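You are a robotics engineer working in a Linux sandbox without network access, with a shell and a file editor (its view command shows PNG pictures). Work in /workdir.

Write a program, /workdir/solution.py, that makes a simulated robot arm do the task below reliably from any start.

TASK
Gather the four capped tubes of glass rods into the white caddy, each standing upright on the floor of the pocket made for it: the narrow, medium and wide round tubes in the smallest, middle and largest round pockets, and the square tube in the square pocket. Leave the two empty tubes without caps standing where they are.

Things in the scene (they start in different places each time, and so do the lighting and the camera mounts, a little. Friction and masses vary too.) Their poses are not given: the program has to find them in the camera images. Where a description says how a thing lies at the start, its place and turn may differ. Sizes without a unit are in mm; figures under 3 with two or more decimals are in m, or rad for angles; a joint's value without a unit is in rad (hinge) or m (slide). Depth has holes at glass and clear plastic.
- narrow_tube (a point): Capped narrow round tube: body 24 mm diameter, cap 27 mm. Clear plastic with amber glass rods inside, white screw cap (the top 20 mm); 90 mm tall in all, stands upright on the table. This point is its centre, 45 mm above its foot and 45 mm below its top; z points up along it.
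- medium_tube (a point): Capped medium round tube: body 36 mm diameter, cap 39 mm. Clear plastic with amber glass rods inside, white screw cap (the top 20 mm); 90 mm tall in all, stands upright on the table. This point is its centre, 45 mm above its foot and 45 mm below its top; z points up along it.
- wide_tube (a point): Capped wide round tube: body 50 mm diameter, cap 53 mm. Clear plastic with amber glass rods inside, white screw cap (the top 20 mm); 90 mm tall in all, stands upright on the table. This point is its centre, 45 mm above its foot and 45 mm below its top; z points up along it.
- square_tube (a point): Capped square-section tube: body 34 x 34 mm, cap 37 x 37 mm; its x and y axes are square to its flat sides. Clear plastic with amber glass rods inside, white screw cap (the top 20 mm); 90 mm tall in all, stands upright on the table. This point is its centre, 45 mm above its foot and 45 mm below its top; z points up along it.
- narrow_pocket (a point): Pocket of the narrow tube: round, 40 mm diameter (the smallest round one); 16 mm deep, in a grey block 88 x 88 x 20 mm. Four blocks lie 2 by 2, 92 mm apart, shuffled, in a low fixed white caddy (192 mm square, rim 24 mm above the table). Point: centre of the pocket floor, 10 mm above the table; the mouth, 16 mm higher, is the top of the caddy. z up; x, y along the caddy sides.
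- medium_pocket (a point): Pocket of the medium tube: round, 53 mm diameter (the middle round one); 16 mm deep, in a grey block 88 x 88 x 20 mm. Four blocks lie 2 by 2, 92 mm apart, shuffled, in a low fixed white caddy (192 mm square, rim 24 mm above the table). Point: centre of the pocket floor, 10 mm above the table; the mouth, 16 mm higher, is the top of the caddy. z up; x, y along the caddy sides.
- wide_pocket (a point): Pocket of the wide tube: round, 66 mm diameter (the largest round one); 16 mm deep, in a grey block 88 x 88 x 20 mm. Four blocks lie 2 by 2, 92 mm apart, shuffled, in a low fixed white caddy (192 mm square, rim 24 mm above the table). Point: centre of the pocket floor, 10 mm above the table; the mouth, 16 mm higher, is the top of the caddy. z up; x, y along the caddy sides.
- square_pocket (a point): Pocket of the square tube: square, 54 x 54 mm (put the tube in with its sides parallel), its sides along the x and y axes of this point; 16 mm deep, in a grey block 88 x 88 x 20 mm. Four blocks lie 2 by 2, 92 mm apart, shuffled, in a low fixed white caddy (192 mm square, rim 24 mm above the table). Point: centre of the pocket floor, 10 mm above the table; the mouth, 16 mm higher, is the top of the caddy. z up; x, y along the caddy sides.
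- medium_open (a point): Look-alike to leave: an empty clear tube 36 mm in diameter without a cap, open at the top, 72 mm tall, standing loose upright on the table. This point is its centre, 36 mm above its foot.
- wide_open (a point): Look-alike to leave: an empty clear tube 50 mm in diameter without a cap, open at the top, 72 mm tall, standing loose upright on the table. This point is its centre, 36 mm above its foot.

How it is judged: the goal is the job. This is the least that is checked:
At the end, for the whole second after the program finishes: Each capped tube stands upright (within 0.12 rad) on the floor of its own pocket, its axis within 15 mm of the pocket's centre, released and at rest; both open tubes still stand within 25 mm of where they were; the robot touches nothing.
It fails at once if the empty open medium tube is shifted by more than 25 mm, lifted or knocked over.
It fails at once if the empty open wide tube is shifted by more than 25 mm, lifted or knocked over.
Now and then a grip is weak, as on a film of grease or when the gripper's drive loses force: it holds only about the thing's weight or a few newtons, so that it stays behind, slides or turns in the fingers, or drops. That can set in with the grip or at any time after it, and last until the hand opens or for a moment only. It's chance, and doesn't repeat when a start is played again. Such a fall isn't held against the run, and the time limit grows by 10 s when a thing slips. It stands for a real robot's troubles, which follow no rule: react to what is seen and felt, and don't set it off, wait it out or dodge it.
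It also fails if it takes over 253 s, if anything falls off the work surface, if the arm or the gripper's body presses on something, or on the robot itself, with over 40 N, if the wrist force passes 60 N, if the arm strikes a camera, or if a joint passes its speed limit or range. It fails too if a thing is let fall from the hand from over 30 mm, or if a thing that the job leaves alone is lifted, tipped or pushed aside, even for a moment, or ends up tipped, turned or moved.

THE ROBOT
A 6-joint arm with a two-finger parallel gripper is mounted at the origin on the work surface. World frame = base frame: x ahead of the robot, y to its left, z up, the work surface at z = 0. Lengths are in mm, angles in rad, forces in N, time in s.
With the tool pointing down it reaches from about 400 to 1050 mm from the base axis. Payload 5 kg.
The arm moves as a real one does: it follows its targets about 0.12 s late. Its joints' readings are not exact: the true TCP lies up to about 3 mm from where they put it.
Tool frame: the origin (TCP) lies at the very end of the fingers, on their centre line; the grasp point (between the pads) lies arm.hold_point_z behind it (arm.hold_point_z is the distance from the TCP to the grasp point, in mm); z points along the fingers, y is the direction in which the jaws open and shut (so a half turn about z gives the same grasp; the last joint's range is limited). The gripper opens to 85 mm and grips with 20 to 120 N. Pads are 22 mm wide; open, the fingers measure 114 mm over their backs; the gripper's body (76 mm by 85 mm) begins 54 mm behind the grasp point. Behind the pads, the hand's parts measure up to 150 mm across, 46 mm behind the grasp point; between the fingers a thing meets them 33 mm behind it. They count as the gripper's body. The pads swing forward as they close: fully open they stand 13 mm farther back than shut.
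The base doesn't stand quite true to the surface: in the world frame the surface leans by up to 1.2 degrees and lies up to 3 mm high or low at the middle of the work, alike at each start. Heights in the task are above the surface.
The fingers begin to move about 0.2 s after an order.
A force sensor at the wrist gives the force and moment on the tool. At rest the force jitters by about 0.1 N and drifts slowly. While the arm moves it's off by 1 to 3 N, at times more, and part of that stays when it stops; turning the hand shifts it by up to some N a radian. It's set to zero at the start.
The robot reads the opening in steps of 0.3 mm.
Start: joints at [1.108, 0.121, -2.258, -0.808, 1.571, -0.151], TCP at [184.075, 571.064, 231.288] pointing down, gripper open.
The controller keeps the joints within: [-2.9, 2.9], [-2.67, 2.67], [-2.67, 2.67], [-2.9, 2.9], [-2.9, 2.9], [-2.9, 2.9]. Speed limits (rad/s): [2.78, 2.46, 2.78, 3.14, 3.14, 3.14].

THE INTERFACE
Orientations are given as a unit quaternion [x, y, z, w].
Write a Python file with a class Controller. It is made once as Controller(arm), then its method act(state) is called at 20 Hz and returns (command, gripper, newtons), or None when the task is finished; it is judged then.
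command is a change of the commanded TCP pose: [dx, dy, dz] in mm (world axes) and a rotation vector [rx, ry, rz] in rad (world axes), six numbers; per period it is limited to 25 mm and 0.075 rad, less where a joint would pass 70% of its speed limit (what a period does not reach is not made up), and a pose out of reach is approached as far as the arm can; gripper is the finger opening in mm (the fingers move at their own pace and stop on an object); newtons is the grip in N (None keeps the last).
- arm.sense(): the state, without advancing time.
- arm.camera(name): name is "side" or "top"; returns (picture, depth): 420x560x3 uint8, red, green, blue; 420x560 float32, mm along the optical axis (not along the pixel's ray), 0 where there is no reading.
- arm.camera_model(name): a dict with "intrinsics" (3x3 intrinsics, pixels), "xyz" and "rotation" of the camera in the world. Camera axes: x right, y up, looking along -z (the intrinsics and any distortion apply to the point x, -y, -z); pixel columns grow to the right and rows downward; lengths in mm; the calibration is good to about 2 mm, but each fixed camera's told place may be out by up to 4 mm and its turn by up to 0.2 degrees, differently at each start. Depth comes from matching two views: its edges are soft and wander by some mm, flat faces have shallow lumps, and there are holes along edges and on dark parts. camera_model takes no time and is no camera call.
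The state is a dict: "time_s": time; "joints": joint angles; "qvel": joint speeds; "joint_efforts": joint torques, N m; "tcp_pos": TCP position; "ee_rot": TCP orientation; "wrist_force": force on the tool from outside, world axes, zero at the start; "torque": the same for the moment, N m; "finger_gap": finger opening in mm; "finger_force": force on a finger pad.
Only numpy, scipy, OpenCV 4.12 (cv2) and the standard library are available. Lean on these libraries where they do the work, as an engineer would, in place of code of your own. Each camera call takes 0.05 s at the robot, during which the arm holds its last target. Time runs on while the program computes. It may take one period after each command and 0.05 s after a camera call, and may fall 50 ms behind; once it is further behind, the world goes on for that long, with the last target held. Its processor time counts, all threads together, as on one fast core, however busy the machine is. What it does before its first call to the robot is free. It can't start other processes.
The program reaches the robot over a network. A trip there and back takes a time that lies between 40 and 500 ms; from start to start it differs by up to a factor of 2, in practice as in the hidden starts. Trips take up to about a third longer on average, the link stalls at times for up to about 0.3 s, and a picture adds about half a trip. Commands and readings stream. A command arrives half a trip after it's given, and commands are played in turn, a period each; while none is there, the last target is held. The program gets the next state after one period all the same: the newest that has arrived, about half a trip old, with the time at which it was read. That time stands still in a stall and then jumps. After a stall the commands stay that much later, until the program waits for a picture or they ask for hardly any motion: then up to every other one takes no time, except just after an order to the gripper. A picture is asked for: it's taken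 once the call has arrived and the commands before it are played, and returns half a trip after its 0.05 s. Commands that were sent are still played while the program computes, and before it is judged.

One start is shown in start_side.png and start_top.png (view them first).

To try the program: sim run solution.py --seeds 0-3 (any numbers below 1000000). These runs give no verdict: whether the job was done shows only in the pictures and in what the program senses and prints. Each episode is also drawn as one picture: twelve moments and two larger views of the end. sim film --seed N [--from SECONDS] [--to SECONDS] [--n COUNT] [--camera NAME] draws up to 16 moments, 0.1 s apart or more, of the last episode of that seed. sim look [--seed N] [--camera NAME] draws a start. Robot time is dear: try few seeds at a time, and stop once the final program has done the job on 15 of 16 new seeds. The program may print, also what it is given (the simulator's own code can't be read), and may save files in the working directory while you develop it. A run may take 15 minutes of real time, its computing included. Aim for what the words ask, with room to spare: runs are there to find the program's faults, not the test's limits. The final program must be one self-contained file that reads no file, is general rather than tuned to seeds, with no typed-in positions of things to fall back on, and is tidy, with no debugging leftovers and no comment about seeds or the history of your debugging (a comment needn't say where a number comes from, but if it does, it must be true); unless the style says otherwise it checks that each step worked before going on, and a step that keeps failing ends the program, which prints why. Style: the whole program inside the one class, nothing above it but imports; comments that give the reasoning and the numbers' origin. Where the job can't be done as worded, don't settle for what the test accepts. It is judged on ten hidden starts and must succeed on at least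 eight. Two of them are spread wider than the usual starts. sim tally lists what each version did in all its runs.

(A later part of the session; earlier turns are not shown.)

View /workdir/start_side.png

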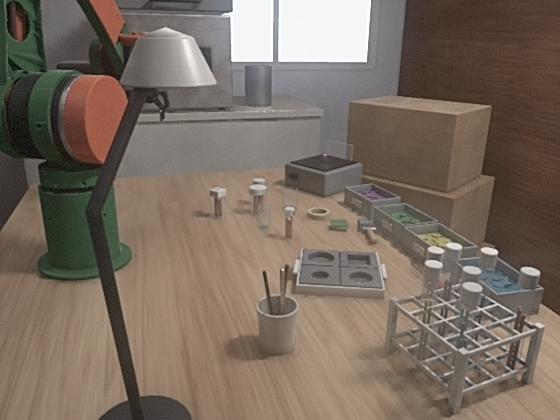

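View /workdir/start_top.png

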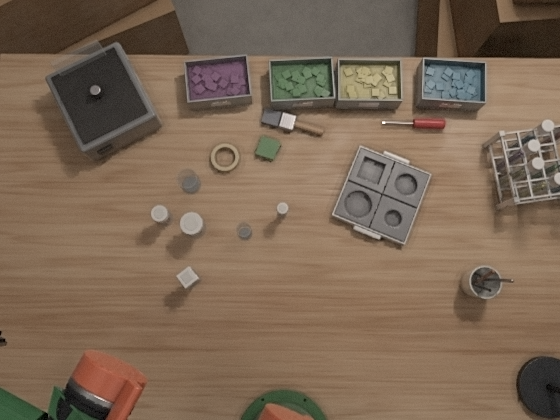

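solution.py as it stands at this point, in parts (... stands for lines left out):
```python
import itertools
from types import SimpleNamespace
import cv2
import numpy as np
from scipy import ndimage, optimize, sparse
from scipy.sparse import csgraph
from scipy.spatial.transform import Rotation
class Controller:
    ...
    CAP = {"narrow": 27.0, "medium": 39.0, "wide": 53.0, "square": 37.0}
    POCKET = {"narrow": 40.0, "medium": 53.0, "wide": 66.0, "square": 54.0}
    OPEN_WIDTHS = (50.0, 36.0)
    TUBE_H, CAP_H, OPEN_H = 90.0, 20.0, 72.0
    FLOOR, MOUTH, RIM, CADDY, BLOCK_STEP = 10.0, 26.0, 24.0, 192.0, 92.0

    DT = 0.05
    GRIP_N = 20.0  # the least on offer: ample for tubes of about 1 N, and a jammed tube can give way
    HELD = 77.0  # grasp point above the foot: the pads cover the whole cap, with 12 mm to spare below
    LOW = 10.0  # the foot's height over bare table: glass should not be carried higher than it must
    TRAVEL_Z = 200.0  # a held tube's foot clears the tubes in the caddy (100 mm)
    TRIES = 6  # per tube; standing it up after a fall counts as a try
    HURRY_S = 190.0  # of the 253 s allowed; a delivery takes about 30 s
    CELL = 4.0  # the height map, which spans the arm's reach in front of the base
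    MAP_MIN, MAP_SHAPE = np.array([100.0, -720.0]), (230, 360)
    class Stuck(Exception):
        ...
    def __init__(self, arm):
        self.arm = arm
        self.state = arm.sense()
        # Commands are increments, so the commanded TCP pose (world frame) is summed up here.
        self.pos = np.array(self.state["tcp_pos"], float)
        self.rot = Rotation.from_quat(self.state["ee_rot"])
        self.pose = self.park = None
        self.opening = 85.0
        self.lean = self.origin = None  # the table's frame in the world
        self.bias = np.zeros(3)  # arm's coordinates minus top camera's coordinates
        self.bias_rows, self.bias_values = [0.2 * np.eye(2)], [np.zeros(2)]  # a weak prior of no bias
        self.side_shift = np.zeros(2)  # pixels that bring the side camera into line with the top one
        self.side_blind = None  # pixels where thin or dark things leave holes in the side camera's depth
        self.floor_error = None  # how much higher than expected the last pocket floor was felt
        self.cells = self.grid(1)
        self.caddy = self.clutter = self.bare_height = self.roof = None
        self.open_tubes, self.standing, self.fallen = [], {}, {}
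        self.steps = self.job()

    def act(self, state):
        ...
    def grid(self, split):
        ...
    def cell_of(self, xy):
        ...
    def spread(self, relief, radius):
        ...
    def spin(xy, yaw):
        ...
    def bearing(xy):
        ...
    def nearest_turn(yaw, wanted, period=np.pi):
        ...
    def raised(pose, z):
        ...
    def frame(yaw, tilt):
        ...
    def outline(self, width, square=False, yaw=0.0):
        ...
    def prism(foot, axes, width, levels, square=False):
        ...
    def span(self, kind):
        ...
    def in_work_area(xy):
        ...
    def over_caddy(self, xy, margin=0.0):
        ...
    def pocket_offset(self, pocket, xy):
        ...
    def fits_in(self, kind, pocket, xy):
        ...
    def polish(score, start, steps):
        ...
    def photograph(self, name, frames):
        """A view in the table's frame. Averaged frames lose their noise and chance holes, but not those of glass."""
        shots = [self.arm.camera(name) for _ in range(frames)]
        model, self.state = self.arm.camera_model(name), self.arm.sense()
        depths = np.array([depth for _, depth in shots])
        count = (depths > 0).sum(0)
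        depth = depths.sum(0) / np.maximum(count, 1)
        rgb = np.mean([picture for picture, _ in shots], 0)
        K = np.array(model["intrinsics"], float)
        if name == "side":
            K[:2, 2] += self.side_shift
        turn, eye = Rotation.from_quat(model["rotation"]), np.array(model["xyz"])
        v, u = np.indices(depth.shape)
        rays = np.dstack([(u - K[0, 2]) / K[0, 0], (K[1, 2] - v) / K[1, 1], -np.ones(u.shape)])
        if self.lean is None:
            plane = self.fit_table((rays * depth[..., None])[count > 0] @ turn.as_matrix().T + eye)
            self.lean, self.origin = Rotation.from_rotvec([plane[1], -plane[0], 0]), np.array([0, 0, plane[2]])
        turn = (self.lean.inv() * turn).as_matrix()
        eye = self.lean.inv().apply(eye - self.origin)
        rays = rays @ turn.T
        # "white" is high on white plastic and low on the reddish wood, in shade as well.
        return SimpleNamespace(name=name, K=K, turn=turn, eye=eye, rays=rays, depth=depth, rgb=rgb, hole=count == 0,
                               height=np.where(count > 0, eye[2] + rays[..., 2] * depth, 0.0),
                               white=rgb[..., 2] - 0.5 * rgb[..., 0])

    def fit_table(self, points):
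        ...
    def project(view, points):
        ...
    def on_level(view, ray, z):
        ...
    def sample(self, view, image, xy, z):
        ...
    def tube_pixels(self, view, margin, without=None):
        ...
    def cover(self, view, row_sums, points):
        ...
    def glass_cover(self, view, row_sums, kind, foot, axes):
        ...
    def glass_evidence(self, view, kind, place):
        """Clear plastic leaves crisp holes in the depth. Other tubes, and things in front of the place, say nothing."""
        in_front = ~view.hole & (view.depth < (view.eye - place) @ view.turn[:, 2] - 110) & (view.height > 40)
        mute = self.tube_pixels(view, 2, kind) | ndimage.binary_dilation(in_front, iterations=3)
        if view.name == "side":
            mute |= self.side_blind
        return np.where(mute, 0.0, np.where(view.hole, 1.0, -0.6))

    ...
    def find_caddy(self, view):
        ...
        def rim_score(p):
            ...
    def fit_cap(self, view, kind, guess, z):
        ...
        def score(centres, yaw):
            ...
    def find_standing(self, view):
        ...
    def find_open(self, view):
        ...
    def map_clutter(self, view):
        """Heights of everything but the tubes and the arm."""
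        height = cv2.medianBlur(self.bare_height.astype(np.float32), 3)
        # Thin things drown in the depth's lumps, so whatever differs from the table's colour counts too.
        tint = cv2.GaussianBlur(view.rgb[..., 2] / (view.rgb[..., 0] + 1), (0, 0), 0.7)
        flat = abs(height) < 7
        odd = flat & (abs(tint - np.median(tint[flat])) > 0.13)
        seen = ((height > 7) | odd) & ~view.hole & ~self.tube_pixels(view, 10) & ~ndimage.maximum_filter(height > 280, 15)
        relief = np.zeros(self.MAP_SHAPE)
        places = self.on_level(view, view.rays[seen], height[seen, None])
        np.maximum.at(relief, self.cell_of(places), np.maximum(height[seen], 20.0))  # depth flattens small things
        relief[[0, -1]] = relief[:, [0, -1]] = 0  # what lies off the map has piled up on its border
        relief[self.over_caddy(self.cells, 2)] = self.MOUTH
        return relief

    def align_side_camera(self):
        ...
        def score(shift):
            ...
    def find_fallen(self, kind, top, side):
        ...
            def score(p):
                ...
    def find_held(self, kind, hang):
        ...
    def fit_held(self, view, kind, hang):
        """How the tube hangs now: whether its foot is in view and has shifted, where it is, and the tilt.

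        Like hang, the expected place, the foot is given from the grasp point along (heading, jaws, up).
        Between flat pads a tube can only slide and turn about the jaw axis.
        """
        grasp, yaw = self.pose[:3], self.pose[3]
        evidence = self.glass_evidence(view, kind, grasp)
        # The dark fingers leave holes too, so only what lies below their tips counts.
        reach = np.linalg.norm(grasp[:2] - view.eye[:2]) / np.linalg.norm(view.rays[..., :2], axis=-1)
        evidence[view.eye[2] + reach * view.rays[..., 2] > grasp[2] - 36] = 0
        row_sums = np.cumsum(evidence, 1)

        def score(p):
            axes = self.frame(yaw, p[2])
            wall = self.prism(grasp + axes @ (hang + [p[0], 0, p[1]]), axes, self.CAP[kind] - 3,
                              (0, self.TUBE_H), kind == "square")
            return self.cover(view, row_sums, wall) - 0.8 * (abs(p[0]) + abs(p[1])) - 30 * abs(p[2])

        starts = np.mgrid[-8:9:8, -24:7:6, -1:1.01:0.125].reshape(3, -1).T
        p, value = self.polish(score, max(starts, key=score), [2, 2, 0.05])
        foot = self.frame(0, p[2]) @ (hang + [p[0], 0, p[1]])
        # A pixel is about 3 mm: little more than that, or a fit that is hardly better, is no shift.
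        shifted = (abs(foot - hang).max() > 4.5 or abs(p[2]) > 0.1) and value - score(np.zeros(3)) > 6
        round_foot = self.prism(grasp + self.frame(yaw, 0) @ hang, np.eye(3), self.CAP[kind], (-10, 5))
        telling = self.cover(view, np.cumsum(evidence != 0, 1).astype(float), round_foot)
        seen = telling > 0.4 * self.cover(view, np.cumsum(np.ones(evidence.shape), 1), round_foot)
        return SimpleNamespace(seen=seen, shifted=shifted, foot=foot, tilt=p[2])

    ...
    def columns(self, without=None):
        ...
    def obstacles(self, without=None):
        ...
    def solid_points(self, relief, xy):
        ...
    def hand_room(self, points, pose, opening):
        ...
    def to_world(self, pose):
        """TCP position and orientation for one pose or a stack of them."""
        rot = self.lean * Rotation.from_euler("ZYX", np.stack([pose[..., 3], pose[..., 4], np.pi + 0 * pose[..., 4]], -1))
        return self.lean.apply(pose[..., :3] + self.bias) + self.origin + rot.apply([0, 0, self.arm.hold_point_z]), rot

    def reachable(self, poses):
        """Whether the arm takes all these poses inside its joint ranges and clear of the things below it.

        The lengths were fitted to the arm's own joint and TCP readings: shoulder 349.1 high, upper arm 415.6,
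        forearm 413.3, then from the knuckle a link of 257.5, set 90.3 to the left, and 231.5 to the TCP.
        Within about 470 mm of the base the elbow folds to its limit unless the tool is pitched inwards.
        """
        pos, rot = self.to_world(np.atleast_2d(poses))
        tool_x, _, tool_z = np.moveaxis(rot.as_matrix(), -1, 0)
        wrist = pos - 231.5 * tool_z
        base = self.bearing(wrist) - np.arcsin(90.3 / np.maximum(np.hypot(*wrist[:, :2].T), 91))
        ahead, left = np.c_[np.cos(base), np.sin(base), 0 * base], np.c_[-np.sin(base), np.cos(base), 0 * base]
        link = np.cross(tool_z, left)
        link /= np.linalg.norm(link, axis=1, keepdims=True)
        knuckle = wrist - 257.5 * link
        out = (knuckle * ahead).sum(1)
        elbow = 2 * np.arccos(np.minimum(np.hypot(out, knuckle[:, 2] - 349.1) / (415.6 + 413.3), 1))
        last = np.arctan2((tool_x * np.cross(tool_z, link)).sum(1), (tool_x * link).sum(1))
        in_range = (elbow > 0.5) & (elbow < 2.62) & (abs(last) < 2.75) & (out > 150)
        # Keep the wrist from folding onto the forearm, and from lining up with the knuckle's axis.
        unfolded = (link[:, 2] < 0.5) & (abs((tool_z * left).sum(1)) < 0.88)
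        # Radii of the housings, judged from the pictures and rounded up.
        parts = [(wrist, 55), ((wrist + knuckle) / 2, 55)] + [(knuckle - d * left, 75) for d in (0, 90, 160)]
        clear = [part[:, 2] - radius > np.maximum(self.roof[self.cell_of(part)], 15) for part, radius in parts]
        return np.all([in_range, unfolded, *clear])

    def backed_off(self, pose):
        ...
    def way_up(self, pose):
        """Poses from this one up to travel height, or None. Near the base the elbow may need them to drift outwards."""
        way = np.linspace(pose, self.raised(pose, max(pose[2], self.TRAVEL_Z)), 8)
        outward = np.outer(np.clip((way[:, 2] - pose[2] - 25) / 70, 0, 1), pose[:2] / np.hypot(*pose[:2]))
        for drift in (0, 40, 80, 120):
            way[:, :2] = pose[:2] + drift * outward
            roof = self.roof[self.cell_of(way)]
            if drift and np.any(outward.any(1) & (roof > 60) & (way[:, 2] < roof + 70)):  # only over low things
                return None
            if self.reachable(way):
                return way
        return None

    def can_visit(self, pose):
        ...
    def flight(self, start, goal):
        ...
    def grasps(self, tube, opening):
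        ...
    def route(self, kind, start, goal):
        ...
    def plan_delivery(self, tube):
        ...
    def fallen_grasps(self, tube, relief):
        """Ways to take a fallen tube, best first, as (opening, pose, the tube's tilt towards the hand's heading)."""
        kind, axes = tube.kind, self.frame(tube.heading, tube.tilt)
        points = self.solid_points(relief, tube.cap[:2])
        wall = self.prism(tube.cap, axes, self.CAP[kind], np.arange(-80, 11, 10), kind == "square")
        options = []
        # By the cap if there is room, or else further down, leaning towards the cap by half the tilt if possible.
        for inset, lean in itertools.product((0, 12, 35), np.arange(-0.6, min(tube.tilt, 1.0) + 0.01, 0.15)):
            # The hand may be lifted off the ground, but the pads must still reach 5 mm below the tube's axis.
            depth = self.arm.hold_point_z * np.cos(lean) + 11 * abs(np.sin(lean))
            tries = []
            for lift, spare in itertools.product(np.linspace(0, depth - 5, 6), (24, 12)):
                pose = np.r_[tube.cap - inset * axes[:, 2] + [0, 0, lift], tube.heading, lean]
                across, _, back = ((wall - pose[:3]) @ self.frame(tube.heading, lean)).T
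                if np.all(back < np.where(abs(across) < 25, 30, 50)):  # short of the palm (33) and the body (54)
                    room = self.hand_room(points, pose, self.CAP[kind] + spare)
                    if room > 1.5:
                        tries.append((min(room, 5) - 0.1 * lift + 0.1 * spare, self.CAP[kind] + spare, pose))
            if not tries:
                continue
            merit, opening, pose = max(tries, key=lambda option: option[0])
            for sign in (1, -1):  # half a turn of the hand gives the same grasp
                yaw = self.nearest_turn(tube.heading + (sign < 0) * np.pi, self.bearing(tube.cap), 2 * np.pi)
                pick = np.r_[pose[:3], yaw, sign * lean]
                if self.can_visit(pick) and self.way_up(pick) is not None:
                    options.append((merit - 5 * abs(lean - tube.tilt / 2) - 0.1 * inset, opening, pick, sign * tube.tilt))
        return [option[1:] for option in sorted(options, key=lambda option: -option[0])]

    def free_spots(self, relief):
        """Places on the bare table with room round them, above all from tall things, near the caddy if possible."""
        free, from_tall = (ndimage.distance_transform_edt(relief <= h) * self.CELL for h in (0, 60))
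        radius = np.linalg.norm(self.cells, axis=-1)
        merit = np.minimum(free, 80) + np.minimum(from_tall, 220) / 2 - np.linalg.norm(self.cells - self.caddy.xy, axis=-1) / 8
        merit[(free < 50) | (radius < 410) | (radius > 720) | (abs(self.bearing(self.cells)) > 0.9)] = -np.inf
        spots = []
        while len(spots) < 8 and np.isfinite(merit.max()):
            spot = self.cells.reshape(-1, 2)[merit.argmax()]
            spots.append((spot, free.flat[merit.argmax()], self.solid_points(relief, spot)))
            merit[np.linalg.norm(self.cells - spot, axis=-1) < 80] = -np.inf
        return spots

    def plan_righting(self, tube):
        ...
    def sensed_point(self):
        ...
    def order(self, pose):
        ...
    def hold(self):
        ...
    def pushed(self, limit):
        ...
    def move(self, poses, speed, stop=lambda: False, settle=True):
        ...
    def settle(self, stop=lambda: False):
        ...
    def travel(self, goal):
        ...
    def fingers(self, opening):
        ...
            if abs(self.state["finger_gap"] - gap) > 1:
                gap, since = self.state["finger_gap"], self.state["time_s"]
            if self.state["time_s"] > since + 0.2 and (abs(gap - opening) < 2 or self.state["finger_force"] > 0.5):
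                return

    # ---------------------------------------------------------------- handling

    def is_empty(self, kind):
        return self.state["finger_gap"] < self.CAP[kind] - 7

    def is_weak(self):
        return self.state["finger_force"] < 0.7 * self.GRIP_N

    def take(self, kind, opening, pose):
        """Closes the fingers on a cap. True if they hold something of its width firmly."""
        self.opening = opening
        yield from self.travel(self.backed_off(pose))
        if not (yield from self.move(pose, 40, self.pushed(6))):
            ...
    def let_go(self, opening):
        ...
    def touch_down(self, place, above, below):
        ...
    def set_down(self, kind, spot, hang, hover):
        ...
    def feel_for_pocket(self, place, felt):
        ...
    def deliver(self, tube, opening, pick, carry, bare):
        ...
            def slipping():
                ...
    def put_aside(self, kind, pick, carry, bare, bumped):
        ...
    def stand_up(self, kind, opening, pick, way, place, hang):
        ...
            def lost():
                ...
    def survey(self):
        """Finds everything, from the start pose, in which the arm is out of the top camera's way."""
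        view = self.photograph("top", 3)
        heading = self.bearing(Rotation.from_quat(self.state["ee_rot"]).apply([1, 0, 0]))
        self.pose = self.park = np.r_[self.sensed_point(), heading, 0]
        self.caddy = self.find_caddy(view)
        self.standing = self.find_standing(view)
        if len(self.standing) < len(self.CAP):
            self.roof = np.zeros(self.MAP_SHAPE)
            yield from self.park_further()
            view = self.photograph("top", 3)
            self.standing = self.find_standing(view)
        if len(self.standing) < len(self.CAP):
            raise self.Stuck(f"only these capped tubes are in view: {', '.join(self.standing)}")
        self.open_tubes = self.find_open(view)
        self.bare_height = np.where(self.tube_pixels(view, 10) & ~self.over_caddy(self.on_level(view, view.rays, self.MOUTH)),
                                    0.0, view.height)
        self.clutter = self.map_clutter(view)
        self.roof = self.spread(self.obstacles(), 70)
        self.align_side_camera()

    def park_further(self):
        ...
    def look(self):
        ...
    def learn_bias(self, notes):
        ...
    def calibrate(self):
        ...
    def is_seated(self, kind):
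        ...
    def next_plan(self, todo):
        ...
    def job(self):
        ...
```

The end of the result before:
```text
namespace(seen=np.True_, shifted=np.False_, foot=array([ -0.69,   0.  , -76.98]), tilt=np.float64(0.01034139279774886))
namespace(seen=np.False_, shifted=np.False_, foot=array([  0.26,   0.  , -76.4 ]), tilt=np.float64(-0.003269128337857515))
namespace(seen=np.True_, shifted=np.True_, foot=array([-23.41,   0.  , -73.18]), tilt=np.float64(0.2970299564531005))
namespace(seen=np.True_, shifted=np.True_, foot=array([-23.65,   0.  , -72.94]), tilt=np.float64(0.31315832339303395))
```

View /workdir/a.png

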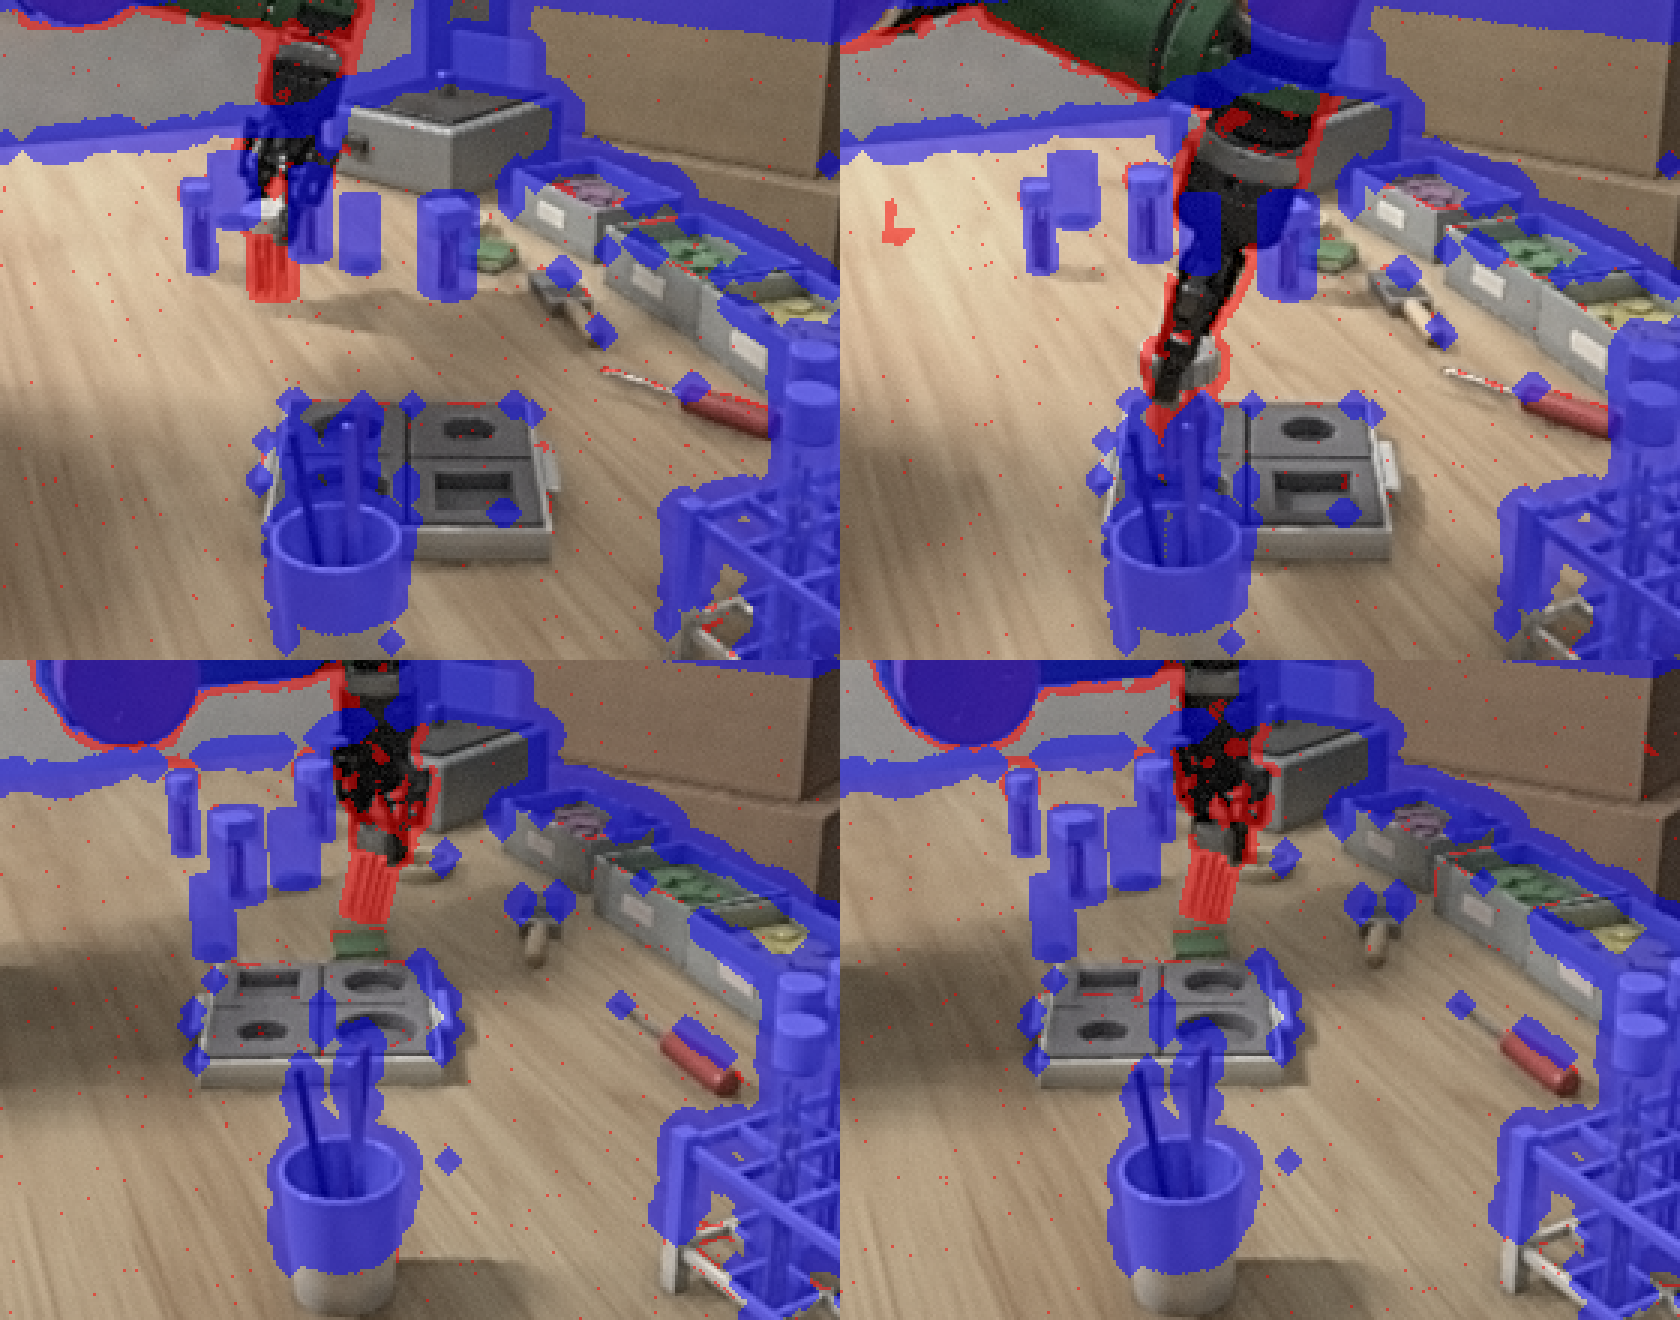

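```bash
cd /workdir; python3 - <<'E'
s=open('solution.py').read()
def rep(a,b):
    global s
    assert s.count(a)==1,a
    s=s.replace(a,b)
a='''        # A pixel is about 3 mm: little more than that, or a fit that is hardly better, is no shift.
        shifted = (abs(foot - hang).max() > 4.5 or abs(p[2]) > 0.1) and value - score(np.zeros(3)) > 6
'''
rep(a,'')
rep('''        return SimpleNamespace(seen=seen,''','''        # A pixel is about 3 mm: little more than that, or a fit that explains few more pixels, is no shift.
        better = value - score(np.zeros(3)) > (6 if seen else 20)
        shifted = better and (abs(foot - hang).max() > 4.5 or abs(p[2]) > 0.1)
        return SimpleNamespace(seen=seen,''')
rep('''        self.bare_height = np.where(self.tube_pixels(view, 10) & ~self.over_caddy(self.on_level(view, view.rays, self.MOUTH)),
                                    0.0, view.height)
''','''        behind_tubes = self.MOUTH * self.over_caddy(self.on_level(view, view.rays, self.MOUTH))
        self.bare_height = np.where(self.tube_pixels(view, 10), behind_tubes, view.height)
''')
rep("ample for tubes of about 1 N,","ample for tubes that weigh under 2 N,")
rep('''        self.caddy = self.clutter = self.bare_height = self.roof = None
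''','''        self.caddy = None
        self.bare_height = None  # the top camera's heights without the tubes
        self.clutter = None  # the same on the map
        self.roof = None  # the tallest thing near each cell, which the arm's wrist must clear
''')
rep('''        return SimpleNamespace(name=name, K=K, turn=turn, eye=eye, rays=rays, depth=depth, rgb=rgb, hole=count == 0,
                               height=''','''        return SimpleNamespace(name=name, K=K, turn=turn, eye=eye, rays=rays, depth=depth, rgb=rgb,
                               hole=count == 0, height=''')
rep('''        """A view in the table's frame. Averaged frames lose their noise and chance holes, but not those of glass."""''','''        """A view in the table's frame. Averaging frames removes noise and chance holes, but not those of glass."""''')
rep('''        """Clear plastic leaves crisp holes in the depth. Other tubes, and things in front of the place, say nothing."""''','''        """Clear plastic leaves crisp holes in the depth. Other tubes and things in front count for nothing."""''')
rep('''        seen = ((height > 7) | odd) & ~view.hole & ~self.tube_pixels(view, 10) & ~ndimage.maximum_filter(height > 280, 15)
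''','''        arm = ndimage.maximum_filter(height > 280, 15)
        seen = ((height > 7) | odd) & ~(view.hole | self.tube_pixels(view, 10) | arm)
''')
rep('''        rot = self.lean * Rotation.from_euler("ZYX", np.stack([pose[..., 3], pose[..., 4], np.pi + 0 * pose[..., 4]], -1))
''','''        angles = np.stack([pose[..., 3], pose[..., 4], np.full_like(pose[..., 4], np.pi)], -1)
        rot = self.lean * Rotation.from_euler("ZYX", angles)
''')
rep('''        clear = [part[:, 2] - radius > np.maximum(self.roof[self.cell_of(part)], 15) for part, radius in parts]''','''        clear = [p[:, 2] - radius > np.maximum(self.roof[self.cell_of(p)], 15) for p, radius in parts]''')
rep('''        """Poses from this one up to travel height, or None. Near the base the elbow may need them to drift outwards."""''','''        """Poses from this one up to travel height, or None. Near the base they may have to drift outwards."""''')
rep('''        merit = np.minimum(free, 80) + np.minimum(from_tall, 220) / 2 - np.linalg.norm(self.cells - self.caddy.xy, axis=-1) / 8
''','''        from_caddy = np.linalg.norm(self.cells - self.caddy.xy, axis=-1)
        merit = np.minimum(free, 80) + np.minimum(from_tall, 220) / 2 - from_caddy / 8
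''')
rep('''                    options.append((merit - 5 * abs(lean - tube.tilt / 2) - 0.1 * inset, opening, pick, sign * tube.tilt))''','''                    rank = merit - 5 * abs(lean - tube.tilt / 2) - 0.1 * inset
                    options.append((rank, opening, pick, sign * tube.tilt))''')
rep('''    def is_empty(self, kind):
''','''    def is_empty(self, kind):
        """Shut well past the tube's body, which is 3 mm slimmer than the cap."""
''')
rep('''    def is_weak(self):
''','''    def is_weak(self):
        """A sound grip reads close to the ordered force."""
''')
open('solution.py','w').write(s)
E
awk 'length>120{print FILENAME":"NR": "length}' solution.py; wc -l solution.py; python3 -m pyflakes solution.py 2>&1|head; time sim run solution.py --seeds 200-207
```

```text
1072 solution.py
seed 200: ran (161.52 s, 3.77 s of it while the program computed)
  peaks (forces smoothed over 0.04 s; joint_speed as a share of its limit): {'wrist_N': 25.16, 'joint_speed': 0.32}
  printed:
    Taking the narrow tube to its pocket.
    Taking the medium tube to its pocket.
    Taking the wide tube to its pocket.
    Taking the square tube to its pocket.
    All four tubes stand in their pockets; mm off centre: narrow 0.9, medium 1.3, wide 1.4, square 0.4
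seed 201: ran (149.13 s, 4.67 s of it while the program computed)
  peaks (forces smoothed over 0.04 s; joint_speed as a share of its limit): {'wrist_N': 18.79, 'joint_speed': 0.28}
  printed:
    Taking the medium tube to its pocket.
    Taking the narrow tube to its pocket.
    Taking the wide tube to its pocket.
    The wide tube did not come up properly.
    Taking the wide tube to its pocket.
    Taking the square tube to its pocket.
    All four tubes stand in their pockets; mm off centre: narrow 1.4, medium 1.3, wide 0.9, square 1.7
seed 202: ran (132.36 s, 3.39 s of it while the program computed)
  peaks (forces smoothed over 0.04 s; joint_speed as a share of its limit): {'wrist_N': 18.02, 'joint_speed': 0.31}
  printed:
    Taking the narrow tube to its pocket.
    Taking the medium tube to its pocket.
    Taking the square tube to its pocket.
    Taking the wide tube to its pocket.
    All four tubes stand in their pockets; mm off centre: narrow 1.5, medium 0.8, wide 0.5, square 1.5
seed 203: ran (137.35 s, 4.2 s of it while the program computed)
  peaks (forces smoothed over 0.04 s; joint_speed as a share of its limit): {'wrist_N': 19.8, 'joint_speed': 0.33}
  printed:
    Taking the narrow tube to its pocket.
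    Taking the square tube to its pocket.
    Taking the medium tube to its pocket.
    Taking the wide tube to its pocket.
    All four tubes stand in their pockets; mm off centre: narrow 1.8, medium 1.7, wide 1.5, square 0.9
seed 204: ran (155.83 s, 3.78 s of it while the program computed)
  peaks (forces smoothed over 0.04 s; joint_speed as a share of its limit): {'wrist_N': 11.49, 'joint_speed': 0.27}
  printed:
    Taking the medium tube to its pocket.
    Taking the narrow tube to its pocket.
    Taking the wide tube to its pocket.
    Taking the square tube to its pocket.
    The square tube did not come up properly.
    Taking the square tube to its pocket.
    All four tubes stand in their pockets; mm off centre: narrow 2.0, medium 0.6, wide 1.1, square 2.7
seed 205: ran (147.65 s, 4.01 s of it while the program computed)
  peaks (forces smoothed over 0.04 s; joint_speed as a share of its limit): {'wrist_N': 23.37, 'joint_speed': 0.46}
  printed:
    Taking the narrow tube to its pocket.
    Taking the medium tube to its pocket.
    Taking the wide tube to its pocket.
    Taking the square tube to its pocket.
    All four tubes stand in their pockets; mm off centre: narrow 2.2, medium 2.1, wide 1.6, square 1.0
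seed 206: ran (149.94 s, 3.98 s of it while the program computed)
  peaks (forces smoothed over 0.04 s; joint_speed as a share of its limit): {'wrist_N': 15.17, 'joint_speed': 0.3}
  printed:
    Taking the narrow tube to its pocket.
    Taking the medium tube to its pocket.
    Taking the square tube to its pocket.
    Taking the wide tube to its pocket.
    All four tubes stand in their pockets; mm off centre: narrow 1.1, medium 2.1, wide 1.6, square 1.7
seed 207: ran (135.06 s, 3.72 s of it while the program computed)
  peaks (forces smoothed over 0.04 s; joint_speed as a share of its limit): {'wrist_N': 22.35, 'joint_speed': 0.3}
  printed:
    Taking the narrow tube to its pocket.
    Taking the square tube to its pocket.
    Taking the medium tube to its pocket.
    Taking the wide tube to its pocket.
    All four tubes stand in their pockets; mm off centre: narrow 1.2, medium 1.4, wide 0.9, square 1.1
seed 200 drawn, picture: /workdir/pics/film_50_200.png
seed 201 drawn, picture: /workdir/pics/film_50_201.png
seed 202 drawn, picture: /workdir/pics/film_50_202.png
seed 203 drawn, picture: /workdir/pics/film_50_203.png
seed 204 drawn, picture: /workdir/pics/film_50_204.png
seed 205 drawn, picture: /workdir/pics/film_50_205.png
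seed 206 drawn, picture: /workdir/pics/film_50_206.png
seed 207 drawn, picture: /workdir/pics/film_50_207.png
8 run

real	6m4.781s
user	0m0.028s
sys	0m0.013s
```

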